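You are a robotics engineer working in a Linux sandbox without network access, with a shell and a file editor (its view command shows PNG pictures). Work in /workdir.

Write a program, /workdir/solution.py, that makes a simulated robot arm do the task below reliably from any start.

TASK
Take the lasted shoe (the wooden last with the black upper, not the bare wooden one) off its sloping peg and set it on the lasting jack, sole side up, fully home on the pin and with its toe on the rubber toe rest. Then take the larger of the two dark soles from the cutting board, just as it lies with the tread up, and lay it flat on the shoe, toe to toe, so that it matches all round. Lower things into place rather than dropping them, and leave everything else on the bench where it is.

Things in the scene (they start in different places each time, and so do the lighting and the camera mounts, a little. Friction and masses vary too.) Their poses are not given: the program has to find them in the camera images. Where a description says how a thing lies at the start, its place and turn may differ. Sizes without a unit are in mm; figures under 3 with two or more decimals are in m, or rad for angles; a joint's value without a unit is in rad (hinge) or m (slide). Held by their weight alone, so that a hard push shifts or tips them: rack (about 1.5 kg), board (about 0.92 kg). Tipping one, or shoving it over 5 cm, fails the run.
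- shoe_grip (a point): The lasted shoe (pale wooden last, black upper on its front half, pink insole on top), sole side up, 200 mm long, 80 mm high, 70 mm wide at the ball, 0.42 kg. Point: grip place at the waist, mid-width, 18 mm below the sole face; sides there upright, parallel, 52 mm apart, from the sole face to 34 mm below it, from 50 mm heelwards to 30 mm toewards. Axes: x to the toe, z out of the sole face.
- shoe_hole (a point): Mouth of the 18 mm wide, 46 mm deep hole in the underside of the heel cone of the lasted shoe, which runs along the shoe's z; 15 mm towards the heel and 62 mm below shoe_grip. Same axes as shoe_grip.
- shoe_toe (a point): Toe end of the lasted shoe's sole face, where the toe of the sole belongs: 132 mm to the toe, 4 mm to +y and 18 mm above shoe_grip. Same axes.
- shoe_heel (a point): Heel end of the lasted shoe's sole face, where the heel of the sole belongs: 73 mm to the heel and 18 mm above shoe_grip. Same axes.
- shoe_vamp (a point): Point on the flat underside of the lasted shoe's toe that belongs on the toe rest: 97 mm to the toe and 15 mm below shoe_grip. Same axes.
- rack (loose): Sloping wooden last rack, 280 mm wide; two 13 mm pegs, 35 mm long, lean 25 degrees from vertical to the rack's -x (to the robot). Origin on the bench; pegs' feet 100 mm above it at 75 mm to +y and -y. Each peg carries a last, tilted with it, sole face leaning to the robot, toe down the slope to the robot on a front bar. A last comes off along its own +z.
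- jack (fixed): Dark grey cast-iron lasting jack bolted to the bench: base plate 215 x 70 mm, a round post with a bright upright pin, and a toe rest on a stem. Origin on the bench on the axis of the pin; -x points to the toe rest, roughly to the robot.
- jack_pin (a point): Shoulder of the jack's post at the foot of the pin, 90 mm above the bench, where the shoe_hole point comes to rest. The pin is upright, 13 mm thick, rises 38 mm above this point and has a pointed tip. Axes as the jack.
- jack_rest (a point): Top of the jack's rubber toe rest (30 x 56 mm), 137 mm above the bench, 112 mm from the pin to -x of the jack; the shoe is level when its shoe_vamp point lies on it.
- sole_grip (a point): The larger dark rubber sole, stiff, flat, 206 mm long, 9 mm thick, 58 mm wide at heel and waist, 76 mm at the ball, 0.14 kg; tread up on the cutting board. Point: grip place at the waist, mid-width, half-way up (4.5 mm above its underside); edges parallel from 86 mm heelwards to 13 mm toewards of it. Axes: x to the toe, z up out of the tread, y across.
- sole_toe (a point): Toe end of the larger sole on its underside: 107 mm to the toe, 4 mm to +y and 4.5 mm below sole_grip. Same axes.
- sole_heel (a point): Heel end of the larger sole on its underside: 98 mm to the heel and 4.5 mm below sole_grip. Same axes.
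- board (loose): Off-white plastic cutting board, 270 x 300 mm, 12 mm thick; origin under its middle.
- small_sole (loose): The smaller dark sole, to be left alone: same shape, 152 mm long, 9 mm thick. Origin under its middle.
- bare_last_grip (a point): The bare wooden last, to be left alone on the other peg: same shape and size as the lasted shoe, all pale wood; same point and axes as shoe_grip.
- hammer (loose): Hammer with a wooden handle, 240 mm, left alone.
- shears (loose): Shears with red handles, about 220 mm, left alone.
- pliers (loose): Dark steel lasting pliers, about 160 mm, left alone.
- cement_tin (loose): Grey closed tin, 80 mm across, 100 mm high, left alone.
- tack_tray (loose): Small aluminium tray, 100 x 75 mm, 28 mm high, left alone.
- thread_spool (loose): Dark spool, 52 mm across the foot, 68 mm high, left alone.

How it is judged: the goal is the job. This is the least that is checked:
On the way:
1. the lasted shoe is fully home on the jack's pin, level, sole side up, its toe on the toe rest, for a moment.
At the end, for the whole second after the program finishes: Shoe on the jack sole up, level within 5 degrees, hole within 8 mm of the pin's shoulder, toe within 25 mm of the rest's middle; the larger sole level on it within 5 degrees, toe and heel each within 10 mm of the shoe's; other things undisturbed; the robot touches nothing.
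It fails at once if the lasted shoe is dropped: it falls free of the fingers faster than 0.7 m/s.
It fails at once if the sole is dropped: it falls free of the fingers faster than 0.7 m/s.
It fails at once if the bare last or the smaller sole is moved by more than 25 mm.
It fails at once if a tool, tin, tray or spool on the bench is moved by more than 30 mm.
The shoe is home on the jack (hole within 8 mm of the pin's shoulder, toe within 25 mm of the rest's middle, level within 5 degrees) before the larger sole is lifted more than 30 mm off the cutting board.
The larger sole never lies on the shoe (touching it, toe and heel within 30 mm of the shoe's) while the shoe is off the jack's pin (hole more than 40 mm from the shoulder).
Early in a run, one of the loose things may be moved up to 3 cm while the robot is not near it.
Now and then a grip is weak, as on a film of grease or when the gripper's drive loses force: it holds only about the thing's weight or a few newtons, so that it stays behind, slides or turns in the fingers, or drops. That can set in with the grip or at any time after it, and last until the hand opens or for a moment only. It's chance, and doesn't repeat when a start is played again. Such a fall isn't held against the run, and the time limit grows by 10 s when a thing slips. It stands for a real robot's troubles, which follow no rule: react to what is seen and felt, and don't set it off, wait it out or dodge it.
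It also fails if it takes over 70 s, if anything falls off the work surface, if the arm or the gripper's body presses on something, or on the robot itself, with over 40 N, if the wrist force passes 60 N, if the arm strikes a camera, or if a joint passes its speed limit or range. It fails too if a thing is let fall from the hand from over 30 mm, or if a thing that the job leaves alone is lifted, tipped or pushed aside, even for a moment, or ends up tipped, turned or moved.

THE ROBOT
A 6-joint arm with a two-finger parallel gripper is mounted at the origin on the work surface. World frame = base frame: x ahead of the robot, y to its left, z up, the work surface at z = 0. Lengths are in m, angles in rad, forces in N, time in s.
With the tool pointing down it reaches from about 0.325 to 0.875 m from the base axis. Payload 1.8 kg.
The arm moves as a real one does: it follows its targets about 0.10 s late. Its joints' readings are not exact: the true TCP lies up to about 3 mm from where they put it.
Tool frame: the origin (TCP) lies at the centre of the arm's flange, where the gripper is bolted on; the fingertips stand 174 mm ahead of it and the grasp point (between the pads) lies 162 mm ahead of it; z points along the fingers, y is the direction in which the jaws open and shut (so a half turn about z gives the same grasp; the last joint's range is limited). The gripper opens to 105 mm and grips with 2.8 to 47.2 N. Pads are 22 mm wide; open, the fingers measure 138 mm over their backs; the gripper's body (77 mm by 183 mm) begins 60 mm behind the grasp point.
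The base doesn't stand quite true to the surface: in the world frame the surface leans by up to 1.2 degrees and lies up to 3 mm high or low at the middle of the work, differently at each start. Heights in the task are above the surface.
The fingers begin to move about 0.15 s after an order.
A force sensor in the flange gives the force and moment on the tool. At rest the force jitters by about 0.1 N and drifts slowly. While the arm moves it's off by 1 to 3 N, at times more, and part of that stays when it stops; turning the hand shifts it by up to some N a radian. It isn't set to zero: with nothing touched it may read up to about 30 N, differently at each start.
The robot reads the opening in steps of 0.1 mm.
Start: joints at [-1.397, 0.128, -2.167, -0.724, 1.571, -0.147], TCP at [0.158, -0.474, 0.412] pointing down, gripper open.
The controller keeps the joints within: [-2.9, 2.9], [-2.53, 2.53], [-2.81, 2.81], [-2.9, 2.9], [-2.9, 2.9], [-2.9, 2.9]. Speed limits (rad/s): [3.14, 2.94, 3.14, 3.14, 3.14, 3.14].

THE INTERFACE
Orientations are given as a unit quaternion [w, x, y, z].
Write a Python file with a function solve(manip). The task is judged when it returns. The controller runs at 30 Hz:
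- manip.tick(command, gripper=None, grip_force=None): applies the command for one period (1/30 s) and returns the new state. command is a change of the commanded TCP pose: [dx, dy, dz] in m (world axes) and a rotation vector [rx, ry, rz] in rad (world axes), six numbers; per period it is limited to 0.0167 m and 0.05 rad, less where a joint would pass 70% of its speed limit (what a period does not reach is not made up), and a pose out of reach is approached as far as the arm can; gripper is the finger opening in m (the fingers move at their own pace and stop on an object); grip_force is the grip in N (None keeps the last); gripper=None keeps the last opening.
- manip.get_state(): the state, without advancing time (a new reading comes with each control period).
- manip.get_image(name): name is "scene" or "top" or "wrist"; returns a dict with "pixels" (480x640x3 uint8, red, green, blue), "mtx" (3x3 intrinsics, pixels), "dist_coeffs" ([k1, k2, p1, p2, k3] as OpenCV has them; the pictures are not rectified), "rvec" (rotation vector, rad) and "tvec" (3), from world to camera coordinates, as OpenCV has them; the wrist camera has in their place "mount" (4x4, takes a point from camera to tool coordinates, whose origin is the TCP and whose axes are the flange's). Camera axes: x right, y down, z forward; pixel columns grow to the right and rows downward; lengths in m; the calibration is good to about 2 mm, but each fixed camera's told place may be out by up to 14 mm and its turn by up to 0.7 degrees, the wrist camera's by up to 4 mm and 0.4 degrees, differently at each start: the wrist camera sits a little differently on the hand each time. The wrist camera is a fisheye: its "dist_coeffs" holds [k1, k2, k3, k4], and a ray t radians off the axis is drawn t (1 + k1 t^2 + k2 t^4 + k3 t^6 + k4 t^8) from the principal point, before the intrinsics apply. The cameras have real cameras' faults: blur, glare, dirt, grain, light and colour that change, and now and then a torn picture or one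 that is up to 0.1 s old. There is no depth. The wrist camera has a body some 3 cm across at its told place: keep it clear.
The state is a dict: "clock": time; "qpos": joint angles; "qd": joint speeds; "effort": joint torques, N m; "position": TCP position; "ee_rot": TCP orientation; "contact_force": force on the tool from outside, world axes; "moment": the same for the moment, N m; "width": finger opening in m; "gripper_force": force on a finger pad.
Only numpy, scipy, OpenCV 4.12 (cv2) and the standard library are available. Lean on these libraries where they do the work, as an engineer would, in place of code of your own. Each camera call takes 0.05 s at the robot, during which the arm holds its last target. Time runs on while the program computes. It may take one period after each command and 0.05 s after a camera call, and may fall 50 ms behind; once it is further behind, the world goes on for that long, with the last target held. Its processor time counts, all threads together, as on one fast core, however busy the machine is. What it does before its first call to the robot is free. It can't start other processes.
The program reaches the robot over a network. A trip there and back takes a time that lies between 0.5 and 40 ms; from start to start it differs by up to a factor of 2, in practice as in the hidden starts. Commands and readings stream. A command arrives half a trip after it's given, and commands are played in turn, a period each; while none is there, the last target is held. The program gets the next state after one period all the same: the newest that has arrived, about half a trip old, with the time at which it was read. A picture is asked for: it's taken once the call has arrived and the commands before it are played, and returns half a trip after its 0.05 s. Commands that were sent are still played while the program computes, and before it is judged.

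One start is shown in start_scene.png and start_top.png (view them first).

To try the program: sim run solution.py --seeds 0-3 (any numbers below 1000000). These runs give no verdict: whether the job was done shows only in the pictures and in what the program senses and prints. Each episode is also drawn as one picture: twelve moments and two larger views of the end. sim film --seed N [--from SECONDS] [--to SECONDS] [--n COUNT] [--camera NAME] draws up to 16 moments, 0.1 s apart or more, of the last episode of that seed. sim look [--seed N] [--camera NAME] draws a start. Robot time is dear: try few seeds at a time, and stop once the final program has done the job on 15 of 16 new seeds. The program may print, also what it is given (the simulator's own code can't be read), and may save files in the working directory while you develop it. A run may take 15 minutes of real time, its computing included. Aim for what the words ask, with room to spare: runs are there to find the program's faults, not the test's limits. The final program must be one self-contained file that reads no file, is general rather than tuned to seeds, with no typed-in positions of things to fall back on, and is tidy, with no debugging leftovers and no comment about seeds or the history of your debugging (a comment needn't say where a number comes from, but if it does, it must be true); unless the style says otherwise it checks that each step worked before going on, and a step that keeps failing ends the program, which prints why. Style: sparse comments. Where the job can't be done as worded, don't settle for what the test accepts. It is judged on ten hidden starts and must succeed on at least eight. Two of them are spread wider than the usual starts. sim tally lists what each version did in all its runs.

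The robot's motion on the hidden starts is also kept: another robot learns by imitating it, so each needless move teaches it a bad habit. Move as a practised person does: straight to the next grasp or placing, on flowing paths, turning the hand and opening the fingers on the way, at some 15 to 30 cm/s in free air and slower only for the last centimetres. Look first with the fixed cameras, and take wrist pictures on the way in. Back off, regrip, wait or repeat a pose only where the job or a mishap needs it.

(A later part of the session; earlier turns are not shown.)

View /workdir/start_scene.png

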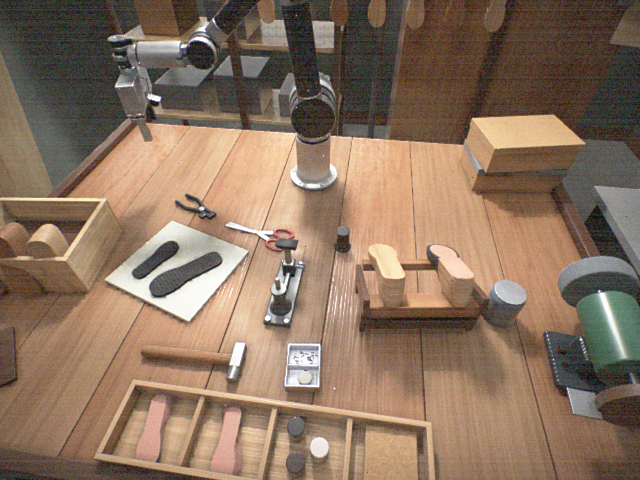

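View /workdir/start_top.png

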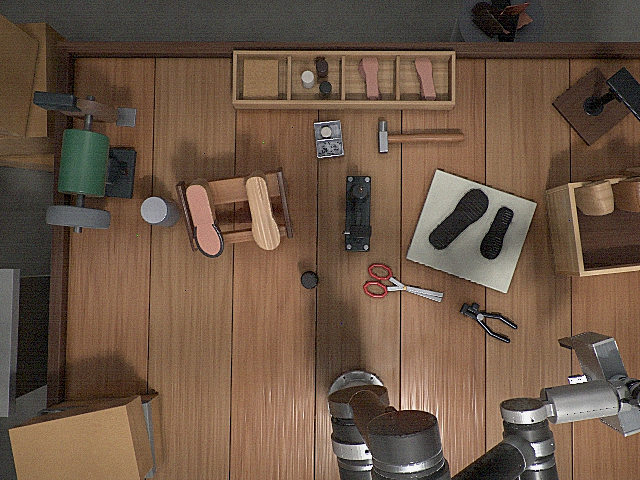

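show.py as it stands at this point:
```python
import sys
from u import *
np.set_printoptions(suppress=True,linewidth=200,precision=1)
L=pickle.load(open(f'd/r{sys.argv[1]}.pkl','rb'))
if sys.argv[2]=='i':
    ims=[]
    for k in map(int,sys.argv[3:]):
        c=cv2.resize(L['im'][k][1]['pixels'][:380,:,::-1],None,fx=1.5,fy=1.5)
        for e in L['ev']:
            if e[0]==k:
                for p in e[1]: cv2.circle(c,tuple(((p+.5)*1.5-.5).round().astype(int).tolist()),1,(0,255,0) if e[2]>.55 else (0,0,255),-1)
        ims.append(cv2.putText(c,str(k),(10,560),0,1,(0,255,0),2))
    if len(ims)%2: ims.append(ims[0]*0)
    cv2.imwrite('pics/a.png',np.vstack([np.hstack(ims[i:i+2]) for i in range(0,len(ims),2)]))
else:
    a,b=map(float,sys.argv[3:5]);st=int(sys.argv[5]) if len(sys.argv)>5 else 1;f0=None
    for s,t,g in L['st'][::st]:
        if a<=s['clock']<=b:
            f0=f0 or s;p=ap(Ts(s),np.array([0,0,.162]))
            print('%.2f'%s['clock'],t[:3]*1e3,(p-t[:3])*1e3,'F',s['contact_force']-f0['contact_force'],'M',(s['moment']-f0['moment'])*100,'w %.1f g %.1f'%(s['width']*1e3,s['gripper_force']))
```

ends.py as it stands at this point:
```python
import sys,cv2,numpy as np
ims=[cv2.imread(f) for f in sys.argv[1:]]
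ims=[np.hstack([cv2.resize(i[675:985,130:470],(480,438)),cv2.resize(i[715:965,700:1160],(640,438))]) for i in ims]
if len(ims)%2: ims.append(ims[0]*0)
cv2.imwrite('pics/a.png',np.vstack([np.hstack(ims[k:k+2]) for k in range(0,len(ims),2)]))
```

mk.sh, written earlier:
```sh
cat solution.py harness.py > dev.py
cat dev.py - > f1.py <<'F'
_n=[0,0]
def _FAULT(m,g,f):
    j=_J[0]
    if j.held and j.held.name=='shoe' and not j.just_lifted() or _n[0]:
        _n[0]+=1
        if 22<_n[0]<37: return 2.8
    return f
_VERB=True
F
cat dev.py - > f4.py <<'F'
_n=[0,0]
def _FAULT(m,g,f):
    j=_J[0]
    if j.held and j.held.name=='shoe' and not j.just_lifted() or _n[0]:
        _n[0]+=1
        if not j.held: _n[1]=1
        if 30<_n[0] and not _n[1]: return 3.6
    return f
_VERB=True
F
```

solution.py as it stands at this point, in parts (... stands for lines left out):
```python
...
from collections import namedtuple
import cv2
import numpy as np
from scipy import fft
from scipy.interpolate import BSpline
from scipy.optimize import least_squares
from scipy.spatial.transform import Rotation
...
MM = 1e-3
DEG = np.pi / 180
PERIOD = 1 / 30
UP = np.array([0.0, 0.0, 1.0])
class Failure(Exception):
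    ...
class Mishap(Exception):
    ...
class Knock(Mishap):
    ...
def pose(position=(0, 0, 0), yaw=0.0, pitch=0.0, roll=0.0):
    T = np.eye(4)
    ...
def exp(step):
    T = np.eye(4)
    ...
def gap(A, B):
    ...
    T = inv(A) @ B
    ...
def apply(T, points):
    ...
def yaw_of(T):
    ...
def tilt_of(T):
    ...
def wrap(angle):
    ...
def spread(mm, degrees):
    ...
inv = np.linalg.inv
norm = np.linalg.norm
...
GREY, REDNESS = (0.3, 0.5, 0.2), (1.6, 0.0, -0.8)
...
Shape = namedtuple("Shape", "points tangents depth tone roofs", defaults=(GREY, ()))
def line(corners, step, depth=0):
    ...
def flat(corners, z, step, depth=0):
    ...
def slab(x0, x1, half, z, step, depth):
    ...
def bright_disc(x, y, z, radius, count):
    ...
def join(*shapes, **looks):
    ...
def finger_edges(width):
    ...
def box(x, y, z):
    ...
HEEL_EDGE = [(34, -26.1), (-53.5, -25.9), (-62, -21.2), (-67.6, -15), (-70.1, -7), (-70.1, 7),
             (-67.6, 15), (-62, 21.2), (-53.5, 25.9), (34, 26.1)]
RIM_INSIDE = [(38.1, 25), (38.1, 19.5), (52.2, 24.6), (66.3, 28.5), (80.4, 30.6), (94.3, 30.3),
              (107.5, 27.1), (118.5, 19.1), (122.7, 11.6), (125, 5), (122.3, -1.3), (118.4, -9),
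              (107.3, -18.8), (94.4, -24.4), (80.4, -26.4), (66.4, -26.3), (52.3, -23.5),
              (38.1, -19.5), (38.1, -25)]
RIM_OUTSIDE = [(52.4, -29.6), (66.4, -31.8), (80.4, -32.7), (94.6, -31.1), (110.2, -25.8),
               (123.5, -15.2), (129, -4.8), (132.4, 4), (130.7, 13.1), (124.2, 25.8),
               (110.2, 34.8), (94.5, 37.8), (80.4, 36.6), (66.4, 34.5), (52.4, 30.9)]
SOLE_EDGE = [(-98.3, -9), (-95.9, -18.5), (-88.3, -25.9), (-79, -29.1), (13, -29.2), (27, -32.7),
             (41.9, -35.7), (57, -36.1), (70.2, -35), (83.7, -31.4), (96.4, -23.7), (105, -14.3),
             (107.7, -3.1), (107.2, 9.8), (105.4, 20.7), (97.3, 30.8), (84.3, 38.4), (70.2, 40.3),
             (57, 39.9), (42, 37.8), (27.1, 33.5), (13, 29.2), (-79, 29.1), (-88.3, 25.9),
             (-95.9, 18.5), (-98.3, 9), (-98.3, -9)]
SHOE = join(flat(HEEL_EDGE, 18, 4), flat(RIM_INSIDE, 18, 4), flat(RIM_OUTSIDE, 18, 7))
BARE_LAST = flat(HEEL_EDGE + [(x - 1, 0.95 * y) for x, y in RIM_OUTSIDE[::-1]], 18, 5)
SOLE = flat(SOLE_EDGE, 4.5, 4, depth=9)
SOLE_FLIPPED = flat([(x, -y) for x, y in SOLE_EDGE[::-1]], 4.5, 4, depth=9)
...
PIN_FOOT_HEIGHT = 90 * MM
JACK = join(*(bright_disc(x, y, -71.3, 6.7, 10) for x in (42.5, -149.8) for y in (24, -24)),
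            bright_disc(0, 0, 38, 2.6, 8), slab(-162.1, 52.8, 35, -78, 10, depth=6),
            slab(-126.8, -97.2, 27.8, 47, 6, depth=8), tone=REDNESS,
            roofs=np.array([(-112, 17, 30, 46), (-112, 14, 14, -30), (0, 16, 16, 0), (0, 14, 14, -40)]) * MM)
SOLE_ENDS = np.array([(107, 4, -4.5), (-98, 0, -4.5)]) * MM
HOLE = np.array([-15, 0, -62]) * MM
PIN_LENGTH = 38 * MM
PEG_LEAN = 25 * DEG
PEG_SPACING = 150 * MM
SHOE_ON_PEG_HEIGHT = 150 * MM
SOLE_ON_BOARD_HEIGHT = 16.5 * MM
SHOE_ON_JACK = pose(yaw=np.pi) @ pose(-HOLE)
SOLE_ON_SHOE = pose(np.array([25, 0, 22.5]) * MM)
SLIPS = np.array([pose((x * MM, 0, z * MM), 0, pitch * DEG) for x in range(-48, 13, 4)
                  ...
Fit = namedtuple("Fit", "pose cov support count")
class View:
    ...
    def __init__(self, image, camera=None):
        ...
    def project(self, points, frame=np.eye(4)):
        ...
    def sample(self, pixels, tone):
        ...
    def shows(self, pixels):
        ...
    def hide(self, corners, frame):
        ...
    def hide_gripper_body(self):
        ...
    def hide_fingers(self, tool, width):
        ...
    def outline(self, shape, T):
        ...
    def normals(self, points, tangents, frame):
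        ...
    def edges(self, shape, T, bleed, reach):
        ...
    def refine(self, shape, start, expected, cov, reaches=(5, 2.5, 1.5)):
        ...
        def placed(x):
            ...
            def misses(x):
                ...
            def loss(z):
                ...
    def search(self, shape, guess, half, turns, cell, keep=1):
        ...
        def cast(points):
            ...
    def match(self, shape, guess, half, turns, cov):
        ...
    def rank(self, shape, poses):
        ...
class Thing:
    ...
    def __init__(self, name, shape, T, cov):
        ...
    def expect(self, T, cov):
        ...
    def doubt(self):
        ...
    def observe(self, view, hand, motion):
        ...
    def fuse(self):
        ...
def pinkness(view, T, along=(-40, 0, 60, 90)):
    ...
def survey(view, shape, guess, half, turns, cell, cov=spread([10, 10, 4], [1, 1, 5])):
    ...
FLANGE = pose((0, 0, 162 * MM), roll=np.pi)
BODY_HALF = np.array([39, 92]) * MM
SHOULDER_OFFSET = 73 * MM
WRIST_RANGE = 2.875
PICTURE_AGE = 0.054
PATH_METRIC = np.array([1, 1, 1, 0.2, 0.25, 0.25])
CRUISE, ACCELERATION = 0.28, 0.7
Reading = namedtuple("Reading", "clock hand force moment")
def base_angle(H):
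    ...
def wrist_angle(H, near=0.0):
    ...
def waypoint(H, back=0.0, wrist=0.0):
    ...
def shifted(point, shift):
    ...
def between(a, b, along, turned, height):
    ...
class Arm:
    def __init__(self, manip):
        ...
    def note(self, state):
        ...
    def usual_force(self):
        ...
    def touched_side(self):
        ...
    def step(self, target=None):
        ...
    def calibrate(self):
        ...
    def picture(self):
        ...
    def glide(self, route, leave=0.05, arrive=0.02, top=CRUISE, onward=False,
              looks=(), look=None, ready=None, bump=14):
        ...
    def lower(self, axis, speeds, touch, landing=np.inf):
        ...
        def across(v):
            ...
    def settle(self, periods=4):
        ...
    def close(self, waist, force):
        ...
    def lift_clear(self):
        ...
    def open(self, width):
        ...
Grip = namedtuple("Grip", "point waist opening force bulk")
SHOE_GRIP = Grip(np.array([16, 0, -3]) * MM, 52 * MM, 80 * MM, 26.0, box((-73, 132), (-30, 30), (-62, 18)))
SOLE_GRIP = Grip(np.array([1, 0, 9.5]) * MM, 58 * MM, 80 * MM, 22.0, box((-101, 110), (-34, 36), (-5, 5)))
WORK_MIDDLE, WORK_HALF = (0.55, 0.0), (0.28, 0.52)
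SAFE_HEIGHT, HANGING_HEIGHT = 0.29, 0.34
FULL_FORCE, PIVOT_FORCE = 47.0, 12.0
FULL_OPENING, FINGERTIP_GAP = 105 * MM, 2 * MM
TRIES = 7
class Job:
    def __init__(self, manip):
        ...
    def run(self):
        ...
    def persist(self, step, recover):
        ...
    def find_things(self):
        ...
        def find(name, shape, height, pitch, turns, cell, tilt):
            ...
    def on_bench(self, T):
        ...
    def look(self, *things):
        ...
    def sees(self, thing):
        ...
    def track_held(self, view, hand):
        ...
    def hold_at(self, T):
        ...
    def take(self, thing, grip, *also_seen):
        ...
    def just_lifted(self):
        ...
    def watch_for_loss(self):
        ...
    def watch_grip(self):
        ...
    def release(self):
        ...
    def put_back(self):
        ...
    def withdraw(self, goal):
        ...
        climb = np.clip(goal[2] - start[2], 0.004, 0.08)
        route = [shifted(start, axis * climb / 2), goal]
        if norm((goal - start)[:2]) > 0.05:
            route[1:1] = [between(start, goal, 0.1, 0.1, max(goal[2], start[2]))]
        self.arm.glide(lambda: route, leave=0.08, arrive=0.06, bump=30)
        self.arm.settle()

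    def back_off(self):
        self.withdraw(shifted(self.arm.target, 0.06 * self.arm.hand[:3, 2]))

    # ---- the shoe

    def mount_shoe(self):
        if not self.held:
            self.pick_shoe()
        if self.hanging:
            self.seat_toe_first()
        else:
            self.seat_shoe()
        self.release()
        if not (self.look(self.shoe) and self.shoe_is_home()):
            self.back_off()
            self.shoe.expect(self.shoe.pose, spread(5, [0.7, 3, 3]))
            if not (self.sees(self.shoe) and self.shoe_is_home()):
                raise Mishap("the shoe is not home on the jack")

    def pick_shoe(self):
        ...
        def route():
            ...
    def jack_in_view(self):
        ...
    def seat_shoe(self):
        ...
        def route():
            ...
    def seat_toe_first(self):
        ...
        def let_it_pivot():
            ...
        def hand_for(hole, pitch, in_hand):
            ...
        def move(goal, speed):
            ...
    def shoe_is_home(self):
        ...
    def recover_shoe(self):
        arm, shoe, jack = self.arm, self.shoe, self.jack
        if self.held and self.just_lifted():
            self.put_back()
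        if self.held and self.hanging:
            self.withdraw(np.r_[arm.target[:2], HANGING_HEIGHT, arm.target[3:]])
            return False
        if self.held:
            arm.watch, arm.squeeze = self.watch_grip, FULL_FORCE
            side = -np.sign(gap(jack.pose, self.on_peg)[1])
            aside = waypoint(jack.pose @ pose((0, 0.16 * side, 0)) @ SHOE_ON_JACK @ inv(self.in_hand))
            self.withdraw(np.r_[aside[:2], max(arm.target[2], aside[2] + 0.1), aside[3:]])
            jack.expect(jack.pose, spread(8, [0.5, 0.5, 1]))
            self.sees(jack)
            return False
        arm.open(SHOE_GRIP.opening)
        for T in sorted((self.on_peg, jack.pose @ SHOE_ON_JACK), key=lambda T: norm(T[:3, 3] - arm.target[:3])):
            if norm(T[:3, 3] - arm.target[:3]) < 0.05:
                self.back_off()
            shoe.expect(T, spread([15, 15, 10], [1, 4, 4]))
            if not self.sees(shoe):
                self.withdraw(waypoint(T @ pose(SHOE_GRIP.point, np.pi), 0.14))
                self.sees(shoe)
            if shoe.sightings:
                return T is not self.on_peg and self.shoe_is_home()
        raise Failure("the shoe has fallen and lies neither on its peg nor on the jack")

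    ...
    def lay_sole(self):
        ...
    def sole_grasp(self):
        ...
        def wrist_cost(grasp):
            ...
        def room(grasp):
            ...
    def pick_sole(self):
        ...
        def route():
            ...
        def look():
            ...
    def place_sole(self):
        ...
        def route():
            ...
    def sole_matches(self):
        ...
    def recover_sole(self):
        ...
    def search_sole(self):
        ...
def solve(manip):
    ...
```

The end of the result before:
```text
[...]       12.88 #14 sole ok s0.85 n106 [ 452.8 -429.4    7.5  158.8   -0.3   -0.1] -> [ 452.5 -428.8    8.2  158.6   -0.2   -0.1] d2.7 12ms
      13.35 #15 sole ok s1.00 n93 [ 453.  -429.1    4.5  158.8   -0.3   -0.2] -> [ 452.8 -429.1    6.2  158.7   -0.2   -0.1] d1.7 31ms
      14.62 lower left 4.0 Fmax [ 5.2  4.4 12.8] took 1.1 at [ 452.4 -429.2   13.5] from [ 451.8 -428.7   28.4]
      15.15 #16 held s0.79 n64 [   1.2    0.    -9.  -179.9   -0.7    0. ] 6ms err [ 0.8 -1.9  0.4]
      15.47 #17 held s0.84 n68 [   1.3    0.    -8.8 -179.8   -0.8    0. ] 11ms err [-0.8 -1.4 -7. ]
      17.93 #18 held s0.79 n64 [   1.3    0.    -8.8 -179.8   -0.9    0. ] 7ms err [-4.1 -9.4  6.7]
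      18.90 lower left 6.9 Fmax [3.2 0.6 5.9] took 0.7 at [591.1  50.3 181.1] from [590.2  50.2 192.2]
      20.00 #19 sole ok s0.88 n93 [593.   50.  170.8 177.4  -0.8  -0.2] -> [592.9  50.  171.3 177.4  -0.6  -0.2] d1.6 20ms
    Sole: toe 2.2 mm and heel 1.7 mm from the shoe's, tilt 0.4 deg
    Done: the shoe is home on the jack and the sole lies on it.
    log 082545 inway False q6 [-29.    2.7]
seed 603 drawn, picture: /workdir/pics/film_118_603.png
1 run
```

```bash
cd /workdir && python3 show.py 082545 f 8.2 10.4 1; python3 show.py 082545 i 10 11 12 19
```

View /workdir/pics/a.png

```text
8.20 [599.9  49.5 197. ] [-0.8  1.3  6.2] F [0. 0. 0.] M [0. 0. 0.] w 51.9 g 25.9
8.23 [599.9  49.5 195.7] [-0.4  0.7  5.6] F [ 0.1  0.3 -0. ] M [ 0.7 -1.   0.2] w 51.9 g 25.9
8.27 [600.   49.3 194.4] [-0.5  0.4  5. ] F [ 0.5 -0.1  0.7] M [0.7 0.5 0.5] w 51.9 g 25.9
8.30 [600.1  49.3 193.1] [-0.8  0.2  4.2] F [-0.2  0.3  0. ] M [ 1.7  5.4 -0.6] w 51.9 g 25.9
8.33 [600.2  49.4 191.8] [-1.1  0.1  3.7] F [-0.3  0.2  0.2] M [2.1 3.1 1.2] w 51.9 g 25.9
8.37 [600.3  49.4 190.6] [-1.4 -0.1  3.3] F [-1.1 -0.2 -0.2] M [ 3.1 13.2  1.5] w 51.9 g 25.9
8.40 [600.5  49.5 189.4] [-1.1 -0.2  3.6] F [-1.  -0.1 -0.4] M [2.6 6.5 0.6] w 51.9 g 25.9
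8.43 [600.4  49.6 188.3] [-0.2 -0.2  4.3] F [-0.9 -0.1  0.2] M [ 1.5  1.8 -0.3] w 51.9 g 25.9
8.47 [600.2  49.6 187.2] [ 0.8 -0.2  4.9] F [-0.4  0.7  0.1] M [ 6.2  0.7 -0.4] w 51.9 g 25.9
8.50 [599.8  49.6 186.1] [ 1.9 -0.3  5.5] F [-1.  -0.4 -0.1] M [4.8 2.4 0.7] w 51.9 g 25.9
8.53 [599.4  49.6 185. ] [ 3.  -0.3  6. ] F [-0.1 -0.2 -0.6] M [5.5 2.7 1.8] w 51.9 g 25.9
8.57 [598.9  49.7 183.9] [ 4.2 -0.4  6.7] F [0.6 0.1 0.4] M [ 6.2 -6.1  0.9] w 51.9 g 25.9
8.60 [598.3  49.7 182.9] [ 4.8 -0.4  7. ] F [ 0.2 -0.4  0.6] M [ 6.4 -5.8  0.9] w 51.9 g 25.9
8.63 [597.9  49.7 181.8] [ 4.7 -0.4  6.9] F [ 0.1 -0.6  1.1] M [ 4.6 -0.7  1.2] w 51.9 g 25.9
8.67 [597.7  49.7 180.7] [ 4.  -0.4  6.4] F [ 0.1 -0.3  0.2] M [3.3 3.3 0.9] w 51.9 g 25.9
8.70 [597.8  49.7 179.7] [ 2.9 -0.3  6. ] F [-0.4 -0.3 -0.3] M [4.4 7.2 0.7] w 51.9 g 25.9
8.73 [598.1  49.7 178.6] [ 1.8 -0.3  5.7] F [-0.8 -0.4 -0. ] M [4.8 9.  1.7] w 51.9 g 25.9
8.77 [598.5  49.7 177.5] [ 1.  -0.3  5.5] F [-0.5 -0.2  0.2] M [4.1 8.7 0.6] w 51.9 g 25.9
8.80 [599.   49.7 176.5] [ 0.4 -0.3  5.4] F [-0.6 -0.3  0.2] M [4.  8.8 0.8] w 51.9 g 25.9
8.83 [599.3  49.7 175.4] [ 0.2 -0.3  5.4] F [-0.3 -0.   0.5] M [3.4 7.  0.6] w 51.9 g 25.9
8.87 [599.6  49.7 174.1] [ 0.2 -0.3  5.5] F [-0.6 -0.   0.1] M [6.2 3.1 1.2] w 51.9 g 25.9
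8.90 [599.7  49.7 172.8] [ 0.4 -0.3  5.7] F [-0.6  0.3 -0.6] M [ 3.1  2.3 -0.6] w 51.9 g 25.9
8.93 [599.7  49.7 171.2] [ 0.6 -0.3  5.9] F [-0.7 -0.1 -0.7] M [5.8 0.6 1.9] w 51.9 g 25.9
8.97 [599.6  49.7 169.5] [ 0.9 -0.3  6.2] F [-0.6  0.2 -0.6] M [5.6 1.2 1.2] w 51.9 g 25.9
9.00 [599.5  49.7 167.7] [ 1.  -0.3  6.4] F [-0.1  0.3 -0.3] M [6.1 2.8 1. ] w 51.9 g 25.9
9.03 [599.4  49.8 165.9] [ 1.  -0.3  6.5] F [-0.6  0.2 -0.3] M [5.6 2.9 1.6] w 51.9 g 25.9
9.07 [599.4  49.8 164.1] [ 1.  -0.4  6.5] F [ 0.1  0.2 -0. ] M [4.9 3.4 1.3] w 51.9 g 25.9
9.10 [599.4  49.8 162.4] [ 0.8 -0.4  6.4] F [-0.4  0.   0.1] M [5.2 3.5 0.5] w 51.9 g 25.9
9.13 [599.4  49.8 160.7] [ 0.7 -0.4  6.2] F [-1.1 -0.4 -0.1] M [5.5 3.5 1.5] w 51.9 g 25.9
9.17 [599.5  49.8 159. ] [ 0.5 -0.4  6. ] F [-0.8  0.  -0.1] M [4.2 4.7 1.7] w 51.9 g 25.9
9.20 [599.5  49.8 157.4] [ 0.3 -0.4  5.7] F [-0.7 -0.  -0.6] M [3.4 4.5 0.9] w 51.9 g 25.9
9.23 [599.6  49.8 156.1] [ 0.2 -0.4  5.3] F [-0.7 -0.4 -0.3] M [5.5 2.8 1.2] w 51.9 g 25.9
9.27 [599.7  49.8 155. ] [ 0.2 -0.4  4.7] F [-0.3 -0.7 -0. ] M [5.5 2.9 1.8] w 51.9 g 25.9
9.30 [599.7  49.8 154. ] [ 0.1 -0.4  4.1] F [-0.5  0.1 -0. ] M [ 3.8  2.5 -0.1] w 51.9 g 25.9
9.33 [599.7  49.8 153.2] [ 0.1 -0.4  3.4] F [-0.1 -0.4  0.4] M [4.6 3.9 1.5] w 51.9 g 25.9
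9.37 [599.7  49.9 152.5] [ 0.1 -0.4  2.8] F [-0.4 -0.2  0.1] M [4.3 4.3 0.7] w 51.9 g 25.9
9.40 [599.8  49.9 151.9] [ 0.1 -0.4  2.4] F [-0.6 -0.2 -0.4] M [3.9 2.9 0.3] w 51.9 g 25.9
9.43 [599.8  49.9 151.4] [ 0.2 -0.4  2. ] F [-0.6  0.1 -0.1] M [3.2 3.8 0.3] w 51.9 g 25.9
9.47 [599.7  49.9 151. ] [ 0.2 -0.4  1.9] F [-0.4  0.1 -0.4] M [ 3.7  2.9 -0. ] w 51.9 g 25.9
9.50 [599.7  49.9 150.5] [ 0.3 -0.5  1.9] F [-0.5  0.  -0.2] M [3.9 3.  0.9] w 51.9 g 25.9
9.53 [599.7  49.9 150. ] [ 0.4 -0.5  2. ] F [-0.4 -0.1  0.1] M [4.3 3.8 1.4] w 51.9 g 25.9
9.57 [599.7  49.9 149.6] [ 0.5 -0.5  2.2] F [-0.2 -0.2  0.3] M [4.1 3.3 0.5] w 51.9 g 25.9
9.60 [599.6  49.9 149.1] [ 0.6 -0.5  2.3] F [-0.4 -0.   0.7] M [4.1 3.8 0.8] w 51.9 g 25.9
9.63 [599.6  49.9 148.6] [ 0.6 -0.5  2.5] F [-0.1 -0.6  0.5] M [4.4 4.4 1.4] w 51.9 g 25.9
9.67 [599.5  49.9 148.2] [ 0.7 -0.5  2.6] F [-0.6  0.1  0.4] M [4.4 3.9 0.2] w 51.9 g 25.9
9.70 [599.5  49.9 147.7] [ 0.7 -0.5  2.7] F [ 0.  -0.5  0.6] M [3.6 3.9 0.6] w 51.9 g 25.9
9.73 [599.5  49.9 147.2] [ 0.6 -0.5  2.7] F [ 0.  -0.2  0. ] M [3.6 3.7 0.9] w 51.9 g 25.9
9.77 [599.5  49.9 146.8] [ 0.6 -0.5  2.7] F [-0.  -0.9  1.3] M [-0.8 12.2  3.5] w 51.9 g 25.9
9.80 [599.5  49.9 146.3] [ 0.7 -0.5  2.9] F [-0.3 -1.   2.5] M [-2.7 23.9  4. ] w 51.9 g 25.9
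9.83 [599.5  49.9 146. ] [ 0.9 -0.5  2.9] F [-0.  -1.   3.8] M [-2.5 30.2  2.4] w 51.9 g 25.9
9.87 [599.4  49.9 145.8] [ 1.1 -0.5  2.8] F [ 0.1 -0.5  2.6] M [ 3.6  7.2 -2.9] w 51.9 g 25.9
9.90 [599.3  49.9 145.5] [ 1.2 -0.6  2.6] F [ 3.2 -0.7 -0.4] M [ -0.3 -64.8  -1. ] w 51.9 g 25.9
9.93 [600.1  49.7 145.2] [ 0.5 -0.4  2.6] F [ 2.5 -0.9  1.8] M [-11.  -43.    4.3] w 51.9 g 25.9
9.97 [600.6  49.6 144.8] [-0.  -0.2  2.6] F [1.7 0.3 2.2] M [  3.  -32.2  -1.1] w 51.9 g 25.9
10.00 [601.   49.5 144.3] [-0.4 -0.1  2.7] F [ 2.9 -0.1  3. ] M [ -0.5 -51.9   0.4] w 51.9 g 25.9
10.03 [601.3  49.4 144. ] [-0.7  0.   2.4] F [3.6 0.3 3.2] M [  3.8 -64.7   0.2] w 51.9 g 25.9
10.07 [601.6  49.5 143.8] [-1.  -0.1  2.2] F [ 4.8 -0.9  4.5] M [ -7.8 -67.3   8.7] w 51.9 g 25.9
10.10 [602.1  49.3 145.9] [-1.1  0.  -0.1] F [-9.1 -1.  24.3] M [ -3.7 185.5   5.3] w 51.9 g 25.9
10.13 [602.1  49.3 145.9] [-1.   0.  -0.1] F [-8.5 -0.2 25.7] M [  3.4 176.3   2.2] w 51.9 g 25.9
10.17 [602.1  49.3 145.9] [-1.   0.  -0.1] F [-9.  -0.2 25.4] M [  4.2 180.4   2.7] w 51.9 g 25.9
10.20 [602.1  49.3 145.9] [-1.   0.  -0.1] F [-8.9 -0.3 25.1] M [  5.3 181.6   2.1] w 51.9 g 25.9
10.23 [602.1  49.3 145.9] [-1.   0.  -0.1] F [-8.5 -0.3 25.4] M [  5.9 181.8   3.1] w 51.9 g 25.9
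10.27 [602.1  49.3 145.9] [-1.   0.  -0.2] F [ 0.8  0.6 11.3] M [ 5.  -8.8 -4. ] w 52.2 g 2.5
10.30 [602.1  49.3 145.9] [-1.5  0.1 -1. ] F [-2.3  0.2  1.7] M [ 2.1 25.9  0.1] w 55.1 g 0.0
10.33 [602.1  49.3 145.9] [-1.2  0.  -0.5] F [-0.1 -0.2  6.2] M [-0.2  5.9 -0.6] w 59.6 g 0.0
10.37 [602.1  49.3 145.9] [-1.5  0.1 -0.9] F [-0.9 -0.1  3.5] M [ 3.3 15.8  1.3] w 65.3 g 0.0
10.40 [602.1  49.3 145.9] [-1.6  0.1 -0.9] F [-0.4 -0.1  5.3] M [ 4.7 11.   0.7] w 71.2 g 0.0
```

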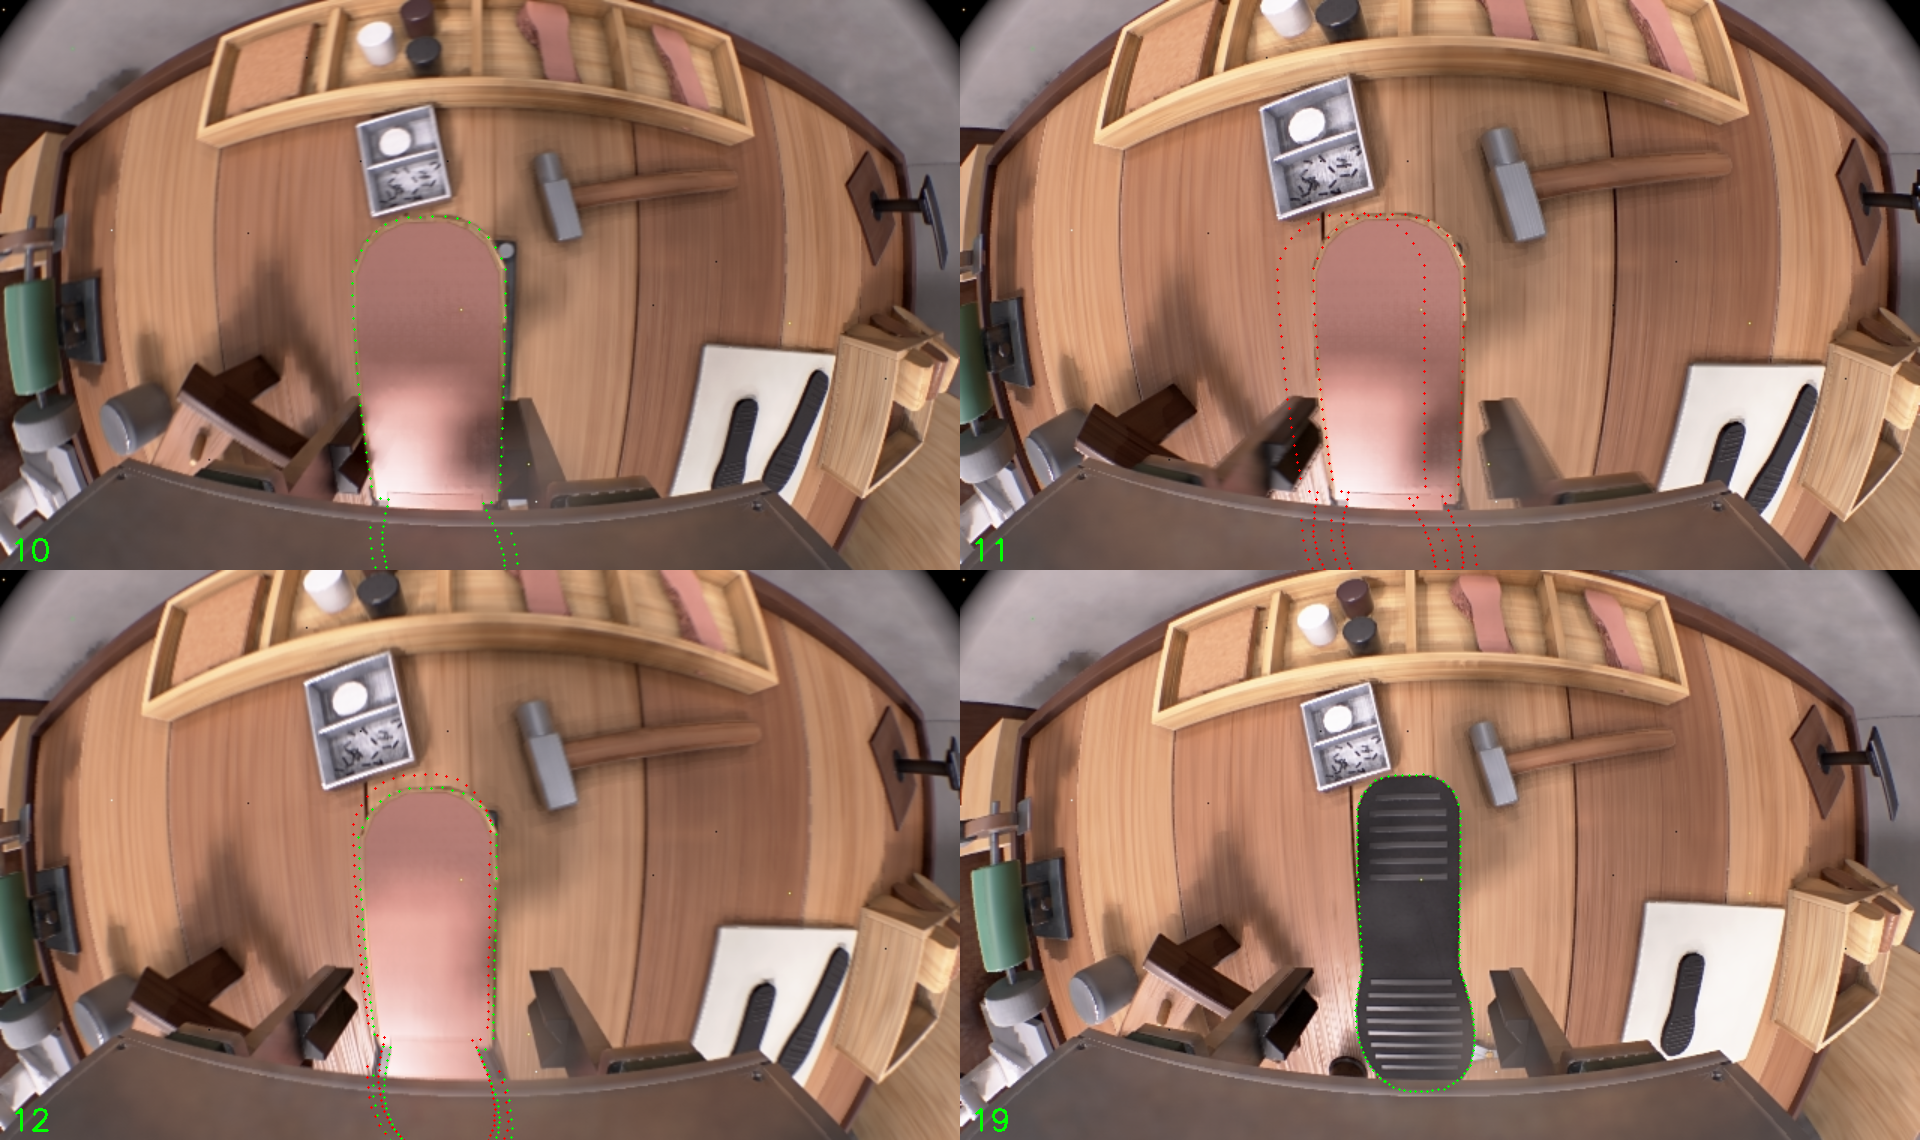

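```bash
cd /workdir && python3 - <<'E'
s=open('solution.py').read()
def rep(a,b):
    global s
    assert s.count(a)==1,a
    s=s.replace(a,b)
rep("""    def back_off(self):
        self.withdraw(shifted(self.arm.target, 0.06 * self.arm.hand[:3, 2]))
""","""    def back_off(self, distance=0.06):
        self.withdraw(shifted(self.arm.target, distance * self.arm.hand[:3, 2]))
""")
rep("""            self.back_off()
            self.shoe.expect(self.shoe.pose, spread(5, [0.7, 3, 3]))
""","""            # Close up, the hand's shadow can hide the outline.
            self.back_off(0.13)
            self.shoe.expect(self.jack.pose @ SHOE_ON_JACK, spread(5, [0.7, 3, 3]))
""")
open('solution.py','w').write(s)
E
sh mk.sh; OMP_NUM_THREADS=1 python3 mock.py 2 3 hang; sim run solution.py --seeds 700-705 2>&1 | cut -c1-200 | grep -v "drawn\|printed"; python3 ends.py pics/film_*_70[0-5].png; sim tally | tail -1
```

View /workdir/pics/a.png

```text
2 far 34.5s [ 0.  0. -1.  0. -0. -0.] q6 2.41 step 0.015 0.045 {'shoe-jack': 0} ['7.5 s: the shoe has swung toe down in the fingers', '20.1 s: the shoe is not home on the jack']
seed 700: ran (20.33 s, 0.2 s of it while the program computed)
  peaks (forces smoothed over 0.04 s; joint_speed as a share of its limit): {'wrist_N': 12.36, 'joint_speed': 0.6}
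    Shoe: hole 0.6 mm beside and -3.7 mm above the pin's foot, tilt 0.1 deg, turn 0.1 deg
    Sole: toe 1.2 mm and heel 1.2 mm from the shoe's, tilt 0.1 deg
    Done: the shoe is home on the jack and the sole lies on it.
seed 701: ran (20.47 s, 0.14 s of it while the program computed)
  peaks (forces smoothed over 0.04 s; joint_speed as a share of its limit): {'wrist_N': 14.79, 'joint_speed': 0.58}
    Shoe: hole 1.5 mm beside and -1.3 mm above the pin's foot, tilt 1.0 deg, turn 0.2 deg
    Sole: toe 1.0 mm and heel 1.6 mm from the shoe's, tilt 0.3 deg
    Done: the shoe is home on the jack and the sole lies on it.
seed 702: ran (27.3 s, 0.26 s of it while the program computed)
  peaks (forces smoothed over 0.04 s; joint_speed as a share of its limit): {'wrist_N': 11.71, 'joint_speed': 0.53}
    5.7 s: the grip on the shoe is too weak
    Shoe: hole 1.9 mm beside and 0.1 mm above the pin's foot, tilt 0.2 deg, turn 0.0 deg
    17.7 s: the sole slipped out of the fingers
    Sole: toe 1.2 mm and heel 1.3 mm from the shoe's, tilt 0.2 deg
    Done: the shoe is home on the jack and the sole lies on it.
seed 703: ran (23.06 s, 0.25 s of it while the program computed)
  peaks (forces smoothed over 0.04 s; joint_speed as a share of its limit): {'wrist_N': 9.07, 'joint_speed': 0.45}
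    Shoe: hole 2.2 mm beside and 0.3 mm above the pin's foot, tilt 0.7 deg, turn -0.2 deg
    Sole: toe 0.5 mm and heel 3.8 mm from the shoe's, tilt 2.2 deg
    Done: the shoe is home on the jack and the sole lies on it.
seed 704: ran (20.42 s, 0.19 s of it while the program computed)
  peaks (forces smoothed over 0.04 s; joint_speed as a share of its limit): {'wrist_N': 9.83, 'joint_speed': 0.53}
    Shoe: hole 5.5 mm beside and 1.2 mm above the pin's foot, tilt 0.6 deg, turn 0.4 deg
    Sole: toe 0.9 mm and heel 0.6 mm from the shoe's, tilt 0.5 deg
    Done: the shoe is home on the jack and the sole lies on it.
seed 705: ran (19.97 s, 0.1 s of it while the program computed)
  peaks (forces smoothed over 0.04 s; joint_speed as a share of its limit): {'wrist_N': 10.52, 'joint_speed': 0.46}
    Shoe: hole 1.5 mm beside and -1.1 mm above the pin's foot, tilt 0.2 deg, turn -0.2 deg
    Sole: toe 1.0 mm and heel 1.3 mm from the shoe's, tilt 0.1 deg
    Done: the shoe is home on the jack and the sole lies on it.
6 run
version 32, solution.py as it stands: 6 runs, on seeds 700-705; peak wrist force 15 N, highest fall 14 mm, largest shift of a thing to be left alone 1 mm
```

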